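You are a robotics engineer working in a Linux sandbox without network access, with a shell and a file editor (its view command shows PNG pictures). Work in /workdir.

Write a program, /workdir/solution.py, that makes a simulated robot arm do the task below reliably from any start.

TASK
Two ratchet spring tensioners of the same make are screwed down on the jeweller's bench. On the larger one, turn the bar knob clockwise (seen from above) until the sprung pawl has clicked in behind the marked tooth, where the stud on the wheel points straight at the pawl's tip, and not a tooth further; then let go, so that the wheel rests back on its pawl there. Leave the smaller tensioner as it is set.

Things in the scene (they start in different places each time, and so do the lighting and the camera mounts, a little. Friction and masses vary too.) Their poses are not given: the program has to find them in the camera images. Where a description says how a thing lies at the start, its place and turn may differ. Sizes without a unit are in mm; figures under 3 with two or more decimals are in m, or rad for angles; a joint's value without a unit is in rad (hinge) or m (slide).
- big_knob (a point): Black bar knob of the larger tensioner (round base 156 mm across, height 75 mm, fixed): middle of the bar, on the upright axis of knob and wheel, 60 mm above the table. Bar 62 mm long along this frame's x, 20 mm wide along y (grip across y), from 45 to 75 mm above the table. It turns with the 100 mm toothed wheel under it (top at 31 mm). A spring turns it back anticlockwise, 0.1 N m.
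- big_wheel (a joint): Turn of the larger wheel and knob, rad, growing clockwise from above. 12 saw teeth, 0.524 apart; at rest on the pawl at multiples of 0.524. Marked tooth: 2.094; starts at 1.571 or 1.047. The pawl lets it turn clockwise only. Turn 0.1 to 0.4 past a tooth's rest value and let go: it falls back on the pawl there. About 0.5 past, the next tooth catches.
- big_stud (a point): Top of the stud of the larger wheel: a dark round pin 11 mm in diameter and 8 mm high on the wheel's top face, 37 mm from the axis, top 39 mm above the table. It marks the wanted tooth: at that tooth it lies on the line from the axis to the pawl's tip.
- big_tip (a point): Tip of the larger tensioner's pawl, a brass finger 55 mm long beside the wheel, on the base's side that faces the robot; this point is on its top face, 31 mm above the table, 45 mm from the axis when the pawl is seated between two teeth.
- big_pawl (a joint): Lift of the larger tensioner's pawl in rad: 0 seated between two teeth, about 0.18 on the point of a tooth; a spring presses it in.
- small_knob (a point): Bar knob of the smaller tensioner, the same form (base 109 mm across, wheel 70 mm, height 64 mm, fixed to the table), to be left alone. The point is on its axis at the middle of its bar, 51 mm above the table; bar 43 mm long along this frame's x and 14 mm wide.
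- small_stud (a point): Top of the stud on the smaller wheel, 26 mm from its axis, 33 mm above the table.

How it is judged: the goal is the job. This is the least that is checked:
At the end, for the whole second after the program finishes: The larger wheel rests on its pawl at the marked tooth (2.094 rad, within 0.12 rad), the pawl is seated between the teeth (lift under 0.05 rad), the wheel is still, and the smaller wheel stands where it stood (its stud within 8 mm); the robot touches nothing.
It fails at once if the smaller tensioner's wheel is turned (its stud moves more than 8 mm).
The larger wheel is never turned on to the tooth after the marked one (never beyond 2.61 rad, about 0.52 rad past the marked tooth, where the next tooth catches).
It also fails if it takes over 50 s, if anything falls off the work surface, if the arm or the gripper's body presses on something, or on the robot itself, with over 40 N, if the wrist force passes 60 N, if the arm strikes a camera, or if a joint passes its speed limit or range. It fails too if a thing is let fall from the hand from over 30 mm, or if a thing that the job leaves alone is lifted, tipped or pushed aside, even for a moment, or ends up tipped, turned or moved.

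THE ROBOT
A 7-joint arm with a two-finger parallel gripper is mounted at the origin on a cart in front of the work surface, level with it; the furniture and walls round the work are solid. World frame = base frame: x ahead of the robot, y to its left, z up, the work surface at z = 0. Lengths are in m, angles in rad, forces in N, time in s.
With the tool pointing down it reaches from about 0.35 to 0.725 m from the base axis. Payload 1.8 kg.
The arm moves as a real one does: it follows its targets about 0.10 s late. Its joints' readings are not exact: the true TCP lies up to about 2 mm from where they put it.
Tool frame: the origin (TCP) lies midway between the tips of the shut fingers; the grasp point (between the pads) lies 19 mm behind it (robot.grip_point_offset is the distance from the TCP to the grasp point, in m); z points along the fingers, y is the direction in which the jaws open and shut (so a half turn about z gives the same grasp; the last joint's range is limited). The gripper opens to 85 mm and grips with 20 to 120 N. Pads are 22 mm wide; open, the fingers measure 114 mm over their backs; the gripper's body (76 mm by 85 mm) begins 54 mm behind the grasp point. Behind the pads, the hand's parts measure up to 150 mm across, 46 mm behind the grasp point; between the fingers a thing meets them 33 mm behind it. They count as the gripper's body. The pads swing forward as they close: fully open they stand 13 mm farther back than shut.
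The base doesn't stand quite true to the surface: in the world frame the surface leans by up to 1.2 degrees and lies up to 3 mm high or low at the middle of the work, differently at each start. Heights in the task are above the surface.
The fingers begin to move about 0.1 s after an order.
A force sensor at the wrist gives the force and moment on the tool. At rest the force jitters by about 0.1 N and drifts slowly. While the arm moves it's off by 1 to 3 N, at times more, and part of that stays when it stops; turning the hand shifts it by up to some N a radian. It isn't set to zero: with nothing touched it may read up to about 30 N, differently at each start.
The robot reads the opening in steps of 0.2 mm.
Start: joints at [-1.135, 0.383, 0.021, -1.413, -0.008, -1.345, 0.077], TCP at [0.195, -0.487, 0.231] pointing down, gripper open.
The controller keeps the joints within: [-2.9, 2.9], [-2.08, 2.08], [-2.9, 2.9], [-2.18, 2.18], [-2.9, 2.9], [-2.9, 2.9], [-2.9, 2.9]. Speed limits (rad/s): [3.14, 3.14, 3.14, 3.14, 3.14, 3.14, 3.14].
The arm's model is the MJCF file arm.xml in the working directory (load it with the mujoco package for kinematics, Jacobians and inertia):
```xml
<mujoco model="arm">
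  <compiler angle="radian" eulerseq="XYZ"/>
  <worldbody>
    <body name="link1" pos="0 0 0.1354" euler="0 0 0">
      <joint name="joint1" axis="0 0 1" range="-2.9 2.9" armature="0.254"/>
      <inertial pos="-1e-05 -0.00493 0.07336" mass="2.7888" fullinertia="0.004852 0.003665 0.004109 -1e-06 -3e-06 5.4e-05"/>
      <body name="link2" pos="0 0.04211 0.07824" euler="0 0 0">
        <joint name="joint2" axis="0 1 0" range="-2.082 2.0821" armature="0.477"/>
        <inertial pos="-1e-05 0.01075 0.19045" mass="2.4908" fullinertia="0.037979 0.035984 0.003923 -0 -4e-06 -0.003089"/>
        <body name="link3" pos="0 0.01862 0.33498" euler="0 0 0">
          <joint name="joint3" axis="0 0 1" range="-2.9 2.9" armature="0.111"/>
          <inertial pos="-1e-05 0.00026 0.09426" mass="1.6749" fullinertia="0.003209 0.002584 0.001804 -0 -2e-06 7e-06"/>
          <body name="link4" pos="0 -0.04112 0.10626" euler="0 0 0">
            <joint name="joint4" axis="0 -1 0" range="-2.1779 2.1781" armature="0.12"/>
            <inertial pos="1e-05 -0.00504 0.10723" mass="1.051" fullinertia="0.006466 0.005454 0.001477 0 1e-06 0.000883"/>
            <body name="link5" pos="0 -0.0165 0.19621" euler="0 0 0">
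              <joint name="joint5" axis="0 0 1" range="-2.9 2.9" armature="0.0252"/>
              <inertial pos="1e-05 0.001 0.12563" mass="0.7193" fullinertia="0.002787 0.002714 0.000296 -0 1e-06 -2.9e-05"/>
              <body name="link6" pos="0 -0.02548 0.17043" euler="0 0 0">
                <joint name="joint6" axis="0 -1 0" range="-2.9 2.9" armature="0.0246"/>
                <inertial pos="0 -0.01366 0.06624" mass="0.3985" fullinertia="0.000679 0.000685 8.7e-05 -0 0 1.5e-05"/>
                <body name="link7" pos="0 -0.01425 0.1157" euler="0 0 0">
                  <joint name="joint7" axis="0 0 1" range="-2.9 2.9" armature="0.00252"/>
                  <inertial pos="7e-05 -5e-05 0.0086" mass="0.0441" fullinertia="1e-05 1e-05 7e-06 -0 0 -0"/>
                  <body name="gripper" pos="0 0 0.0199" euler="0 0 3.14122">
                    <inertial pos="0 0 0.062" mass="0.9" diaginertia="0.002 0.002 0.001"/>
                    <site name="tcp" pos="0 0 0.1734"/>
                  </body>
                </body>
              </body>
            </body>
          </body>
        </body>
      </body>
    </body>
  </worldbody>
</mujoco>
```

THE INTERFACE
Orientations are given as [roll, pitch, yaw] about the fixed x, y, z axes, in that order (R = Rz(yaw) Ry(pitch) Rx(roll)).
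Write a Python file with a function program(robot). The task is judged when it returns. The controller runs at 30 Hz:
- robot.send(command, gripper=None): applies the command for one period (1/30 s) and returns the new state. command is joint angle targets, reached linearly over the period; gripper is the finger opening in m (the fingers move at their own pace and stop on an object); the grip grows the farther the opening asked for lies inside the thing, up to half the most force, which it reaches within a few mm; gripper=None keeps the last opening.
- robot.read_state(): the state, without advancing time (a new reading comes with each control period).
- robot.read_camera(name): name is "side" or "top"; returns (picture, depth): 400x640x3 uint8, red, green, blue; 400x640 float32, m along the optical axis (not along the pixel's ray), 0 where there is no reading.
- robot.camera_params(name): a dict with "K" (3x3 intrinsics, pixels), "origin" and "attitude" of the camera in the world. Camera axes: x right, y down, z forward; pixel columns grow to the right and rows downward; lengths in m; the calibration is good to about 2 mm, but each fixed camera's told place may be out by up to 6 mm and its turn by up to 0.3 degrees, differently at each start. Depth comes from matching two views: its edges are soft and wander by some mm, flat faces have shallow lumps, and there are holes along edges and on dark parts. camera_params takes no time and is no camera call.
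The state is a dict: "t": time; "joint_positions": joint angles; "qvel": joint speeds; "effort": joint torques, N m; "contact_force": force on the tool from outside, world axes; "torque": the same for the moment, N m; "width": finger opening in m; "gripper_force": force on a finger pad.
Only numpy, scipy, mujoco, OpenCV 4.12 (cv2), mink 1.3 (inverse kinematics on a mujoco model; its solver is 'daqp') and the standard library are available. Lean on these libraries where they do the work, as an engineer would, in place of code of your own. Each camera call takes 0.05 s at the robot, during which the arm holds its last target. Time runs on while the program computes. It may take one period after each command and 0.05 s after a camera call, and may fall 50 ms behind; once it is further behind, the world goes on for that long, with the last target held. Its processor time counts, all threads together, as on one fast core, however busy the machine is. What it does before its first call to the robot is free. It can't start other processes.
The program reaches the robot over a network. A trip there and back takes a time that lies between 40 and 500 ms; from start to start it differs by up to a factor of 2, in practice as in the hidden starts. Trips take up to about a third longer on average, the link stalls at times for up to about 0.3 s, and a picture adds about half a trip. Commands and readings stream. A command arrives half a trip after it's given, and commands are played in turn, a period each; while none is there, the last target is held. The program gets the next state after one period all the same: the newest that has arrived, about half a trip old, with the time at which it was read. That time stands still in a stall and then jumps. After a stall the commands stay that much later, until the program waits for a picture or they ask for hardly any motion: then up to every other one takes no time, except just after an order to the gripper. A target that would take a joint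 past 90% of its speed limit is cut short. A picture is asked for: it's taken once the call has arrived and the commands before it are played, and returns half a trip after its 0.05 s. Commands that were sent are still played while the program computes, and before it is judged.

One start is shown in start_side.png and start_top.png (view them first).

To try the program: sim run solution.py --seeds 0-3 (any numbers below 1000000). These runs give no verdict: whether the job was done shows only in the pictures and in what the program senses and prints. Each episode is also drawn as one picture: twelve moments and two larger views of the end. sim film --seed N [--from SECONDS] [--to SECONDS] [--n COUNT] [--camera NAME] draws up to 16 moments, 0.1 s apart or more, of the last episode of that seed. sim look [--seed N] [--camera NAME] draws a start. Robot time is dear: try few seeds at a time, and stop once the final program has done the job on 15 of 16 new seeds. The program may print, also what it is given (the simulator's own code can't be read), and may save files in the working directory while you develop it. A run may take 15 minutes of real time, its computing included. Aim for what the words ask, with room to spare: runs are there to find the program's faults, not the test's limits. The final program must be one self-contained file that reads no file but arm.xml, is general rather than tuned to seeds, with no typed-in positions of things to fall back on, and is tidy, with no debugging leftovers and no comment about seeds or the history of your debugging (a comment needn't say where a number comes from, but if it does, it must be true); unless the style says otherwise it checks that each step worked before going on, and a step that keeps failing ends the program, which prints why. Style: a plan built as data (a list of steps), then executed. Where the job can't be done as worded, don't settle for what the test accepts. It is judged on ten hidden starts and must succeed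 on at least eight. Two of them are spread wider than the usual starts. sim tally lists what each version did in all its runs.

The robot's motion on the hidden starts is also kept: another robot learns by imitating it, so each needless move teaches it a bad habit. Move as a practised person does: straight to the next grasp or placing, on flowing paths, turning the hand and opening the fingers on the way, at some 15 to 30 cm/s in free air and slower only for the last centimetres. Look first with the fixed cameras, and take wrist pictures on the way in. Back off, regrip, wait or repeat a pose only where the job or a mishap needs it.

View /workdir/start_side.png

View /workdir/start_top.png

```bash
cd /workdir; ls -la; sim --help; sim run --help; sim look --help; nproc
```

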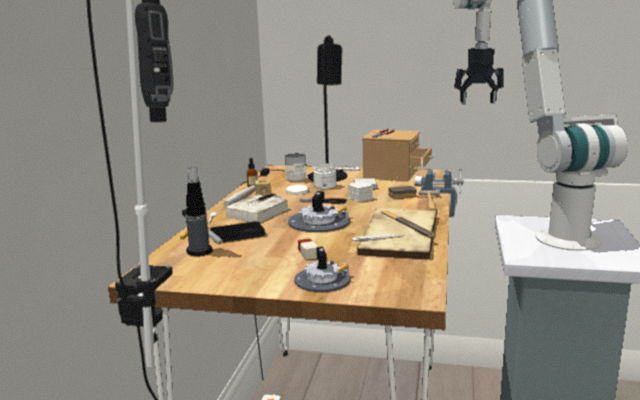

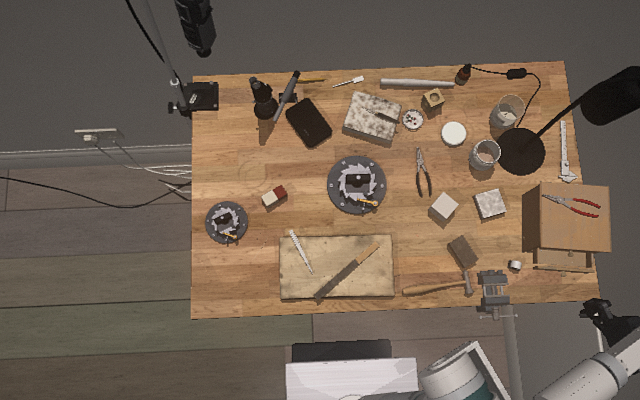

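```text
total 848
drwxr-xr-x  3 agent agent   4096 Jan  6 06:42 .
drwxr-xr-x 23 root  root    4096 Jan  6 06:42 ..
-rw-r--r--  1 agent agent   2390 Jan  1  1970 arm.xml
drwxr-xr-x  2 agent agent   4096 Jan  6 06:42 pics
-rw-r--r--  1 agent agent 419447 Jan  1  1970 start_side.png
-rw-r--r--  1 agent agent 426351 Jan  1  1970 start_top.png
usage: sim [-h] {run,look,film,tally} ...

positional arguments:
  {run,look,film,tally}

options:
  -h, --help            show this help message and exit
usage: sim run [-h] [--seeds SEEDS] [--film] program

positional arguments:
  program

options:
  -h, --help     show this help message and exit
  --seeds SEEDS
  --film
usage: sim look [-h] [--seed SEED] [--camera CAMERA]

options:
  -h, --help       show this help message and exit
  --seed SEED
  --camera CAMERA
4
```

```bash
cd /workdir; mkdir -p data; cat > cap.py <<'E'
import numpy as np, pickle, os
def program(robot):
    d={'state':robot.read_state(),'off':robot.grip_point_offset}
    for c in ('top','side'):
        d[c+'_p']=robot.camera_params(c)
        d[c]=[robot.read_camera(c) for _ in range(3 if c=='top' else 1)]
    print(d['state'],d['top_p'],d['side_p'],robot.read_state()['t'])
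    n=len(os.listdir('data'))
    pickle.dump(d,open(f'data/c{n}_{os.getpid()}.pkl','wb'))
E
sim run cap.py --seeds 0-3; ls data pics
```

```text
seed 0: ran (2.08 s)
  peaks (forces smoothed over 0.04 s; joint_speed as a share of its limit): {'wrist_N': 0.09, 'joint_speed': 0.01}
  printed:
    {'t': 0.0, 'joint_positions': array([-1.13184477,  0.38333748,  0.02576651, -1.41369438,  0.00404611,
           -1.34761567,  0.07618773]), 'qvel': array([-0.00326412, -0.00073601, -0.00274777,  0.00137059, -0.00645922,
            0.00062555,  0.0004646 ]), 'effort': array([-2.91883209e-01, -2.20403159e+01, -8.83700374e-01,  1.07198976e+01,
           -3.56684512e-01,  4.33196728e-02,  7.68188535e-03]), 'contact_force': array([  6.23839367,  12.11773879, -20.30534806]), 'torque': array([ 0.38330428, -0.01236914,  0.10712293]), 'gripper_force': 0.0, 'width': 0.085456} {'K': array([[539.46935565,   0.        , 324.21164309],
           [  0.        , 539.46935565, 201.28195761],
           [  0.        ,   0.        ,   1.        ]]), 'origin': array([0.26123705, 0.06533837, 1.35502763]), 'attitude': array([-2.93185486,  0.010028  , -1.57516411])} {'K': array([[576.97118704,   0.        , 330.35007787],
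           [  0.        , 576.97118704, 202.17273164],
           [  0.        ,   0.        ,   1.        ]]), 'origin': array([0.2427108 , 1.2898737 , 0.47818323]), 'attitude': array([-1.88346932,  0.01535724, -2.92944754])} 0.7167
seed 1: ran (2.23 s)
  peaks (forces smoothed over 0.04 s; joint_speed as a share of its limit): {'wrist_N': 0.45, 'joint_speed': 0.03}
  printed:
    {'t': 0.0, 'joint_positions': array([-1.13750507,  0.38896364,  0.02546818, -1.41720719,  0.00380004,
           -1.34490091,  0.07861152]), 'qvel': array([-0.01001213, -0.00590685, -0.01172313,  0.00137664,  0.01360374,
            0.00349977,  0.00087856]), 'effort': array([ 4.40919616e-01, -1.71718857e+01, -6.46178273e-01,  7.30009422e+00,
           -3.31366822e-01, -3.00140361e-02,  7.57085154e-03]), 'contact_force': array([  1.83976977, -11.46125533,  -5.23355498]), 'torque': array([ 0.03211236, -0.01521391,  0.01666895]), 'gripper_force': 0.0, 'width': 0.085456} {'K': array([[539.46935565,   0.        , 324.21164309],
           [  0.        , 539.46935565, 201.28195761],
           [  0.        ,   0.        ,   1.        ]]), 'origin': array([0.28289526, 0.07120875, 1.351704  ]), 'attitude': array([-2.97238898, -0.00469172, -1.58972362])} {'K': array([[576.97118704,   0.        , 330.35007787],
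           [  0.        , 576.97118704, 202.17273164],
           [  0.        ,   0.        ,   1.        ]]), 'origin': array([0.26818983, 1.30064517, 0.48773176]), 'attitude': array([-1.89579381, -0.00915357, -2.94623094])} 0.8667
seed 2: ran (2.28 s)
  peaks (forces smoothed over 0.04 s; joint_speed as a share of its limit): {'wrist_N': 0.3, 'joint_speed': 0.02}
  printed:
    {'t': 0.0, 'joint_positions': array([-1.13231054e+00,  3.83420649e-01,  2.58951096e-02, -1.41387864e+00,
           -9.03489140e-04, -1.34769953e+00,  8.11728425e-02]), 'qvel': array([ 0.0108747 , -0.00079392,  0.00239813,  0.00290569, -0.00012447,
            0.00476257,  0.00023922]), 'effort': array([-5.20371195e-01, -2.21489472e+01, -1.01408776e+00,  1.09504929e+01,
           -4.26813552e-01, -1.69061267e-02, -1.29677233e-03]), 'contact_force': array([ -0.46528826,  -4.44221938, -17.40129967]), 'torque': array([ 0.11262057, -0.2525393 ,  0.05923024]), 'gripper_force': 0.0, 'width': 0.085456} {'K': array([[539.46935565,   0.        , 324.21164309],
           [  0.        , 539.46935565, 201.28195761],
           [  0.        ,   0.        ,   1.        ]]), 'origin': array([0.24197508, 0.04311676, 1.37481688]), 'attitude': array([-2.933557  ,  0.02174259, -1.59523604])} {'K': array([[576.97118704,   0.        , 330.35007787],
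           [  0.        , 576.97118704, 202.17273164],
           [  0.        ,   0.        ,   1.        ]]), 'origin': array([0.2634969 , 1.28829367, 0.49554602]), 'attitude': array([-1.89827598,  0.03021416, -2.92888805])} 0.925
seed 3: ran (2.48 s)
  peaks (forces smoothed over 0.04 s; joint_speed as a share of its limit): {'wrist_N': 0.77, 'joint_speed': 0.04}
  printed:
    {'t': 0.0, 'joint_positions': array([-1.13124887,  0.38891241,  0.02647138, -1.41372563, -0.00395338,
           -1.34311846,  0.08168641]), 'qvel': array([-9.98252891e-03,  3.87468960e-03, -3.49861785e-03, -4.95979190e-03,
            1.23442468e-01,  2.53987388e-02,  6.81475248e-05]), 'effort': array([-7.85566437e-01, -1.74223310e+01, -1.08008006e+00,  1.07508696e+01,
           -4.44376225e-01,  1.20685423e-03,  9.30493549e-03]), 'contact_force': array([ 5.691992  , -0.07171015,  0.43619757]), 'torque': array([-0.00842047, -0.07899875,  0.03757569]), 'gripper_force': 0.0, 'width': 0.085456} {'K': array([[539.46935565,   0.        , 324.21164309],
           [  0.        , 539.46935565, 201.28195761],
           [  0.        ,   0.        ,   1.        ]]), 'origin': array([0.23491533, 0.05390558, 1.36357242]), 'attitude': array([-2.92921893,  0.01117526, -1.58291306])} {'K': array([[576.97118704,   0.        , 330.35007787],
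           [  0.        , 576.97118704, 202.17273164],
           [  0.        ,   0.        ,   1.        ]]), 'origin': array([0.23272199, 1.28986451, 0.47571764]), 'attitude': array([-1.89140884, -0.00619701, -2.90347609])} 1.1
4 run
data:
c0_877.pkl
c1_876.pkl
c2_881.pkl
c3_875.pkl

pics:
```

```bash
cd /workdir; cat > v.py <<'E'
import numpy as np, pickle, glob, cv2
from scipy.spatial.transform import Rotation as Ro
rows=[];full=[]
for f in sorted(glob.glob('data/c*.pkl')):
    d=pickle.load(open(f,'rb')); print(f,d['off'],d['top_p']['origin'])
    im,dp=d['top'][0]; p=d['top_p'];K=p['K'];R=Ro.from_euler('xyz',p['attitude']).as_matrix()
    v,u=np.mgrid[:400,:640]
    P=np.stack([(u-K[0,2])/K[0,0]*dp,(v-K[1,2])/K[1,1]*dp,dp],-1)@R.T+p['origin']
    z=np.where(dp>0,P[...,2],-1)
    zi=cv2.applyColorMap(np.clip((z+.02)/.12*255,0,255).astype('u1'),cv2.COLORMAP_JET); zi[dp==0]=0
    full.append(np.hstack([im[...,::-1],zi]))
cv2.imwrite('pics/a.png',np.vstack(full))
E
python v.py
```

View /workdir/pics/a.png

```text
data/c0_877.pkl 0.0187 [0.26123705 0.06533837 1.35502763]
data/c1_876.pkl 0.0187 [0.28289526 0.07120875 1.351704  ]
data/c2_881.pkl 0.0187 [0.23491533 0.05390558 1.36357242]
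data/c3_875.pkl 0.0187 [0.24197508 0.04311676 1.37481688]
```

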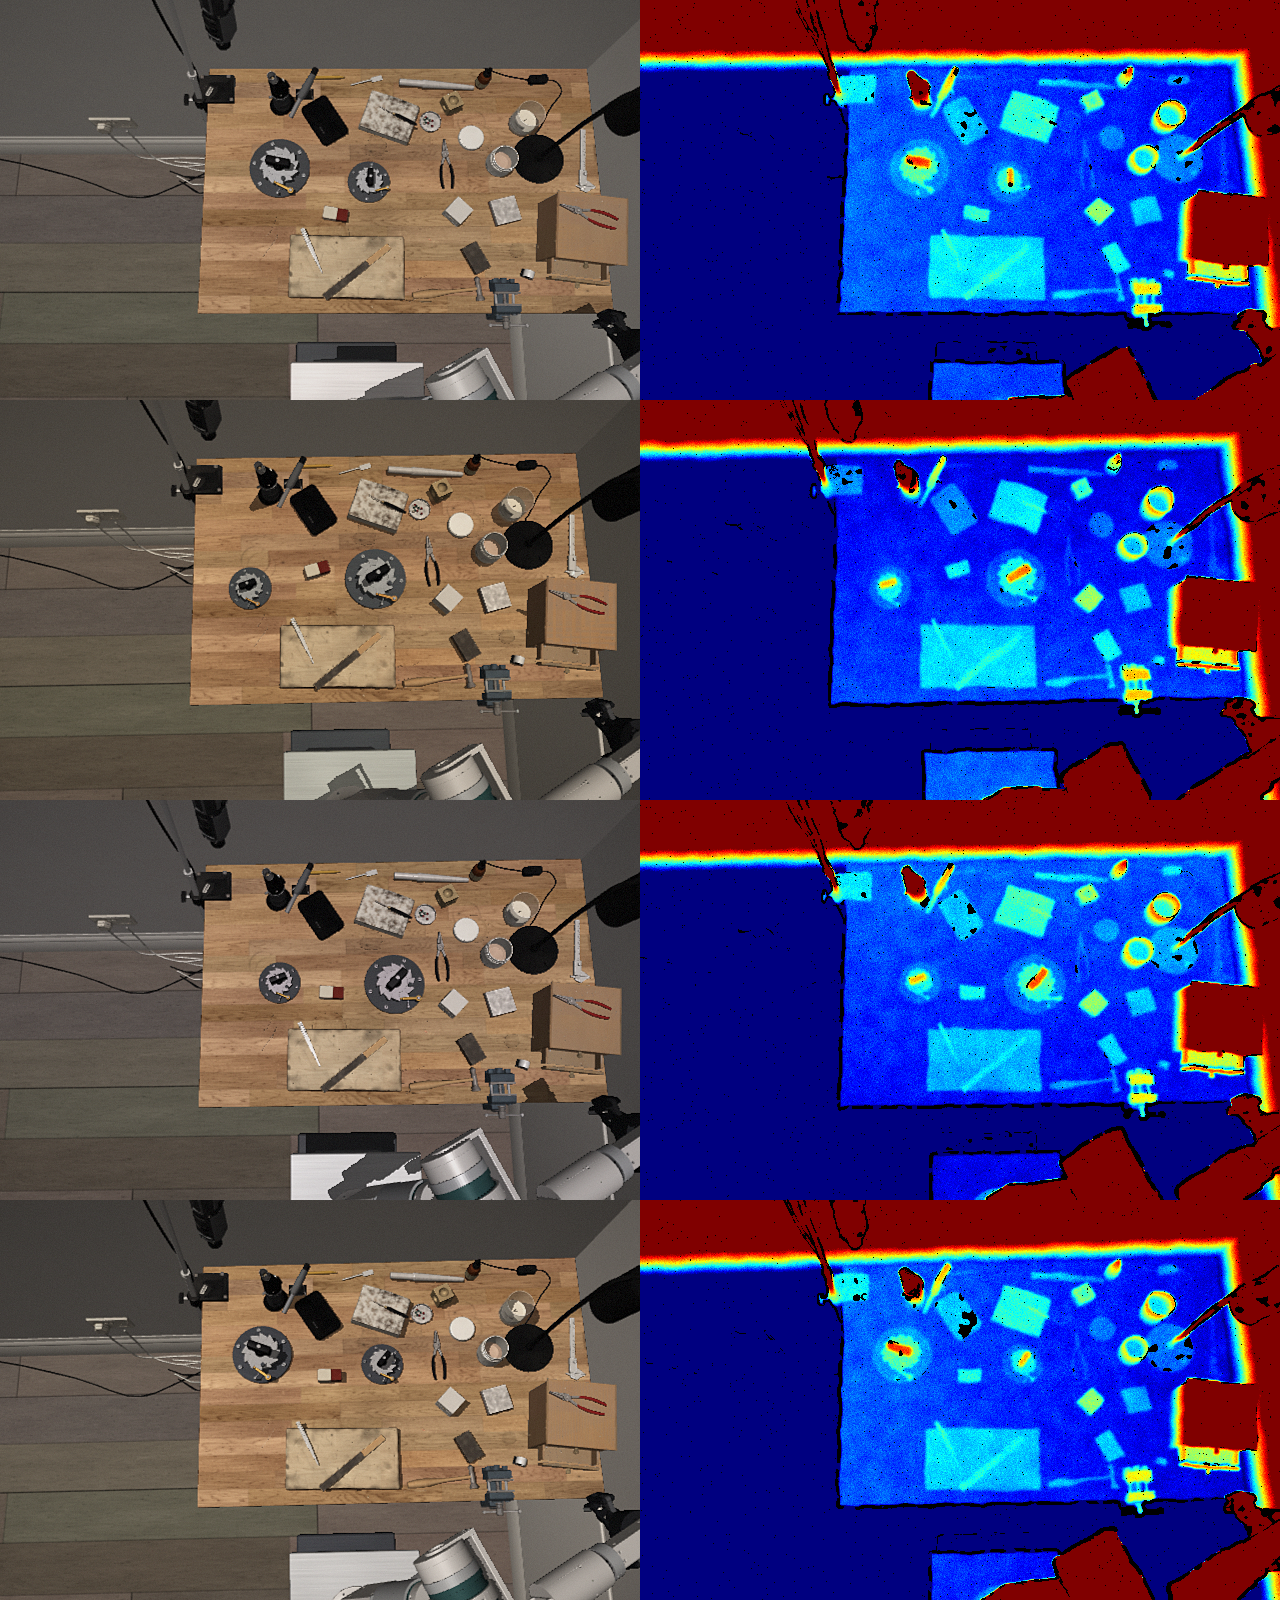

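```bash
cd /workdir; cat > v2.py <<'E'
import numpy as np, pickle, glob, cv2
from scipy.spatial.transform import Rotation as Ro
rows=[]
for f,(cu,cv) in zip(sorted(glob.glob('data/c*.pkl')),[(279,168),(375,178),(394,184),(262,154)]):
    d=pickle.load(open(f,'rb'))
    im,dp=d['top'][0]; p=d['top_p'];K=p['K'];R=Ro.from_euler('xyz',p['attitude']).as_matrix()
    v,u=np.mgrid[:400,:640]
    P=np.stack([(u-K[0,2])/K[0,0]*dp,(v-K[1,2])/K[1,1]*dp,dp],-1)@R.T+p['origin']
    z=np.where(dp>0,P[...,2],-1)
    zi=cv2.applyColorMap(np.clip((z+.02)/.12*255,0,255).astype('u1'),cv2.COLORMAP_JET); zi[dp==0]=0
    av=np.mean([a for a,_ in d['top']],0).astype('u1')
    c=lambda a,cu=cu,cv=cv,i=cv2.INTER_CUBIC:cv2.resize(a[cv-36:cv+36,cu-36:cu+36],(400,400),interpolation=i)
    X=P[cv,cu]; print(X)
    s=d['side_p'];Rs=Ro.from_euler('xyz',s['attitude']).as_matrix();q=s['K']@(Rs.T@(X-s['origin']));q=(q[:2]/q[2]).astype(int)
    rows.append(np.hstack([c(im[...,::-1],i=0),c(av[...,::-1]),c(zi,i=0),c(d['side'][0][0][...,::-1],q[0],q[1]+8)]))
cv2.imwrite('pics/a.png',np.vstack(rows))
E
python v2.py
```

View /workdir/pics/a.png

```text
[0.62621855 0.19060657 0.04634901]
[ 0.55803536 -0.06398314  0.06440343]
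[ 0.55410785 -0.10716511  0.07407461]
[0.24197508 0.04311676 1.37481688]
Traceback (most recent call last):
  File "/workdir/v2.py", line 15, in <module>
    rows.append(np.hstack([c(im[...,::-1],i=0),c(av[...,::-1]),c(zi,i=0),c(d['side'][0][0][...,::-1],q[0],q[1]+8)]))
                                                                         ~^^^^^^^^^^^^^^^^^^^^^^^^^^^^^^^^^^^^^^^
  File "/workdir/v2.py", line 12, in <lambda>
    c=lambda a,cu=cu,cv=cv,i=cv2.INTER_CUBIC:cv2.resize(a[cv-36:cv+36,cu-36:cu+36],(400,400),interpolation=i)
                                             ~~~~~~~~~~^^^^^^^^^^^^^^^^^^^^^^^^^^^^^^^^^^^^^^^^^^^^^^^^^^^^^^
cv2.error: OpenCV(4.12.0) /io/opencv/modules/imgproc/src/resize.cpp:4208: error: (-215:Assertion failed) !ssize.empty() in function 'resize'
```

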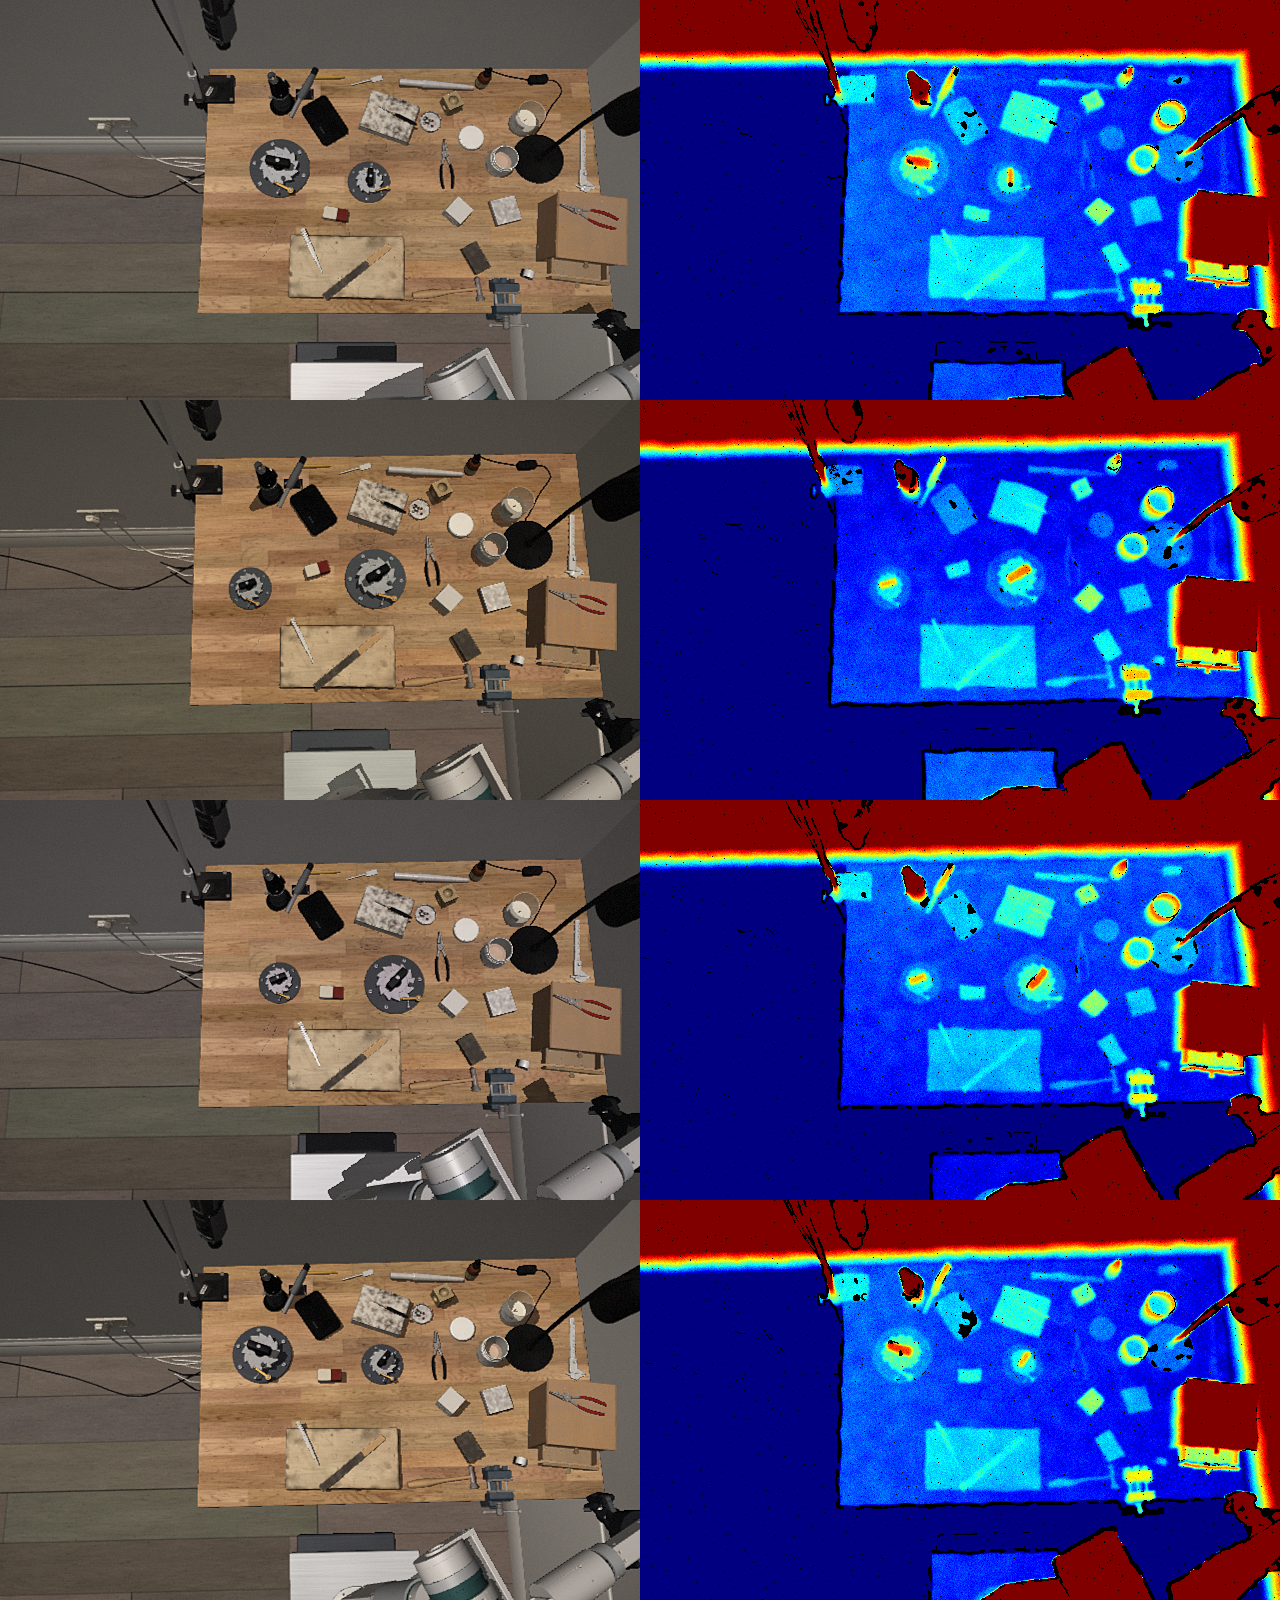

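```bash
cd /workdir; sed -i 's/X=P\[cv,cu\]/X=np.median(P[cv-9:cv+9,cu-9:cu+9].reshape(-1,3),0)/' v2.py; python v2.py
```

View /workdir/pics/a.png

```text
[0.6259588  0.18873656 0.04637895]
[ 0.56057805 -0.06423531  0.04534116]
[ 0.55565811 -0.10705408  0.04919486]
[0.64838255 0.21943027 0.05586566]
```

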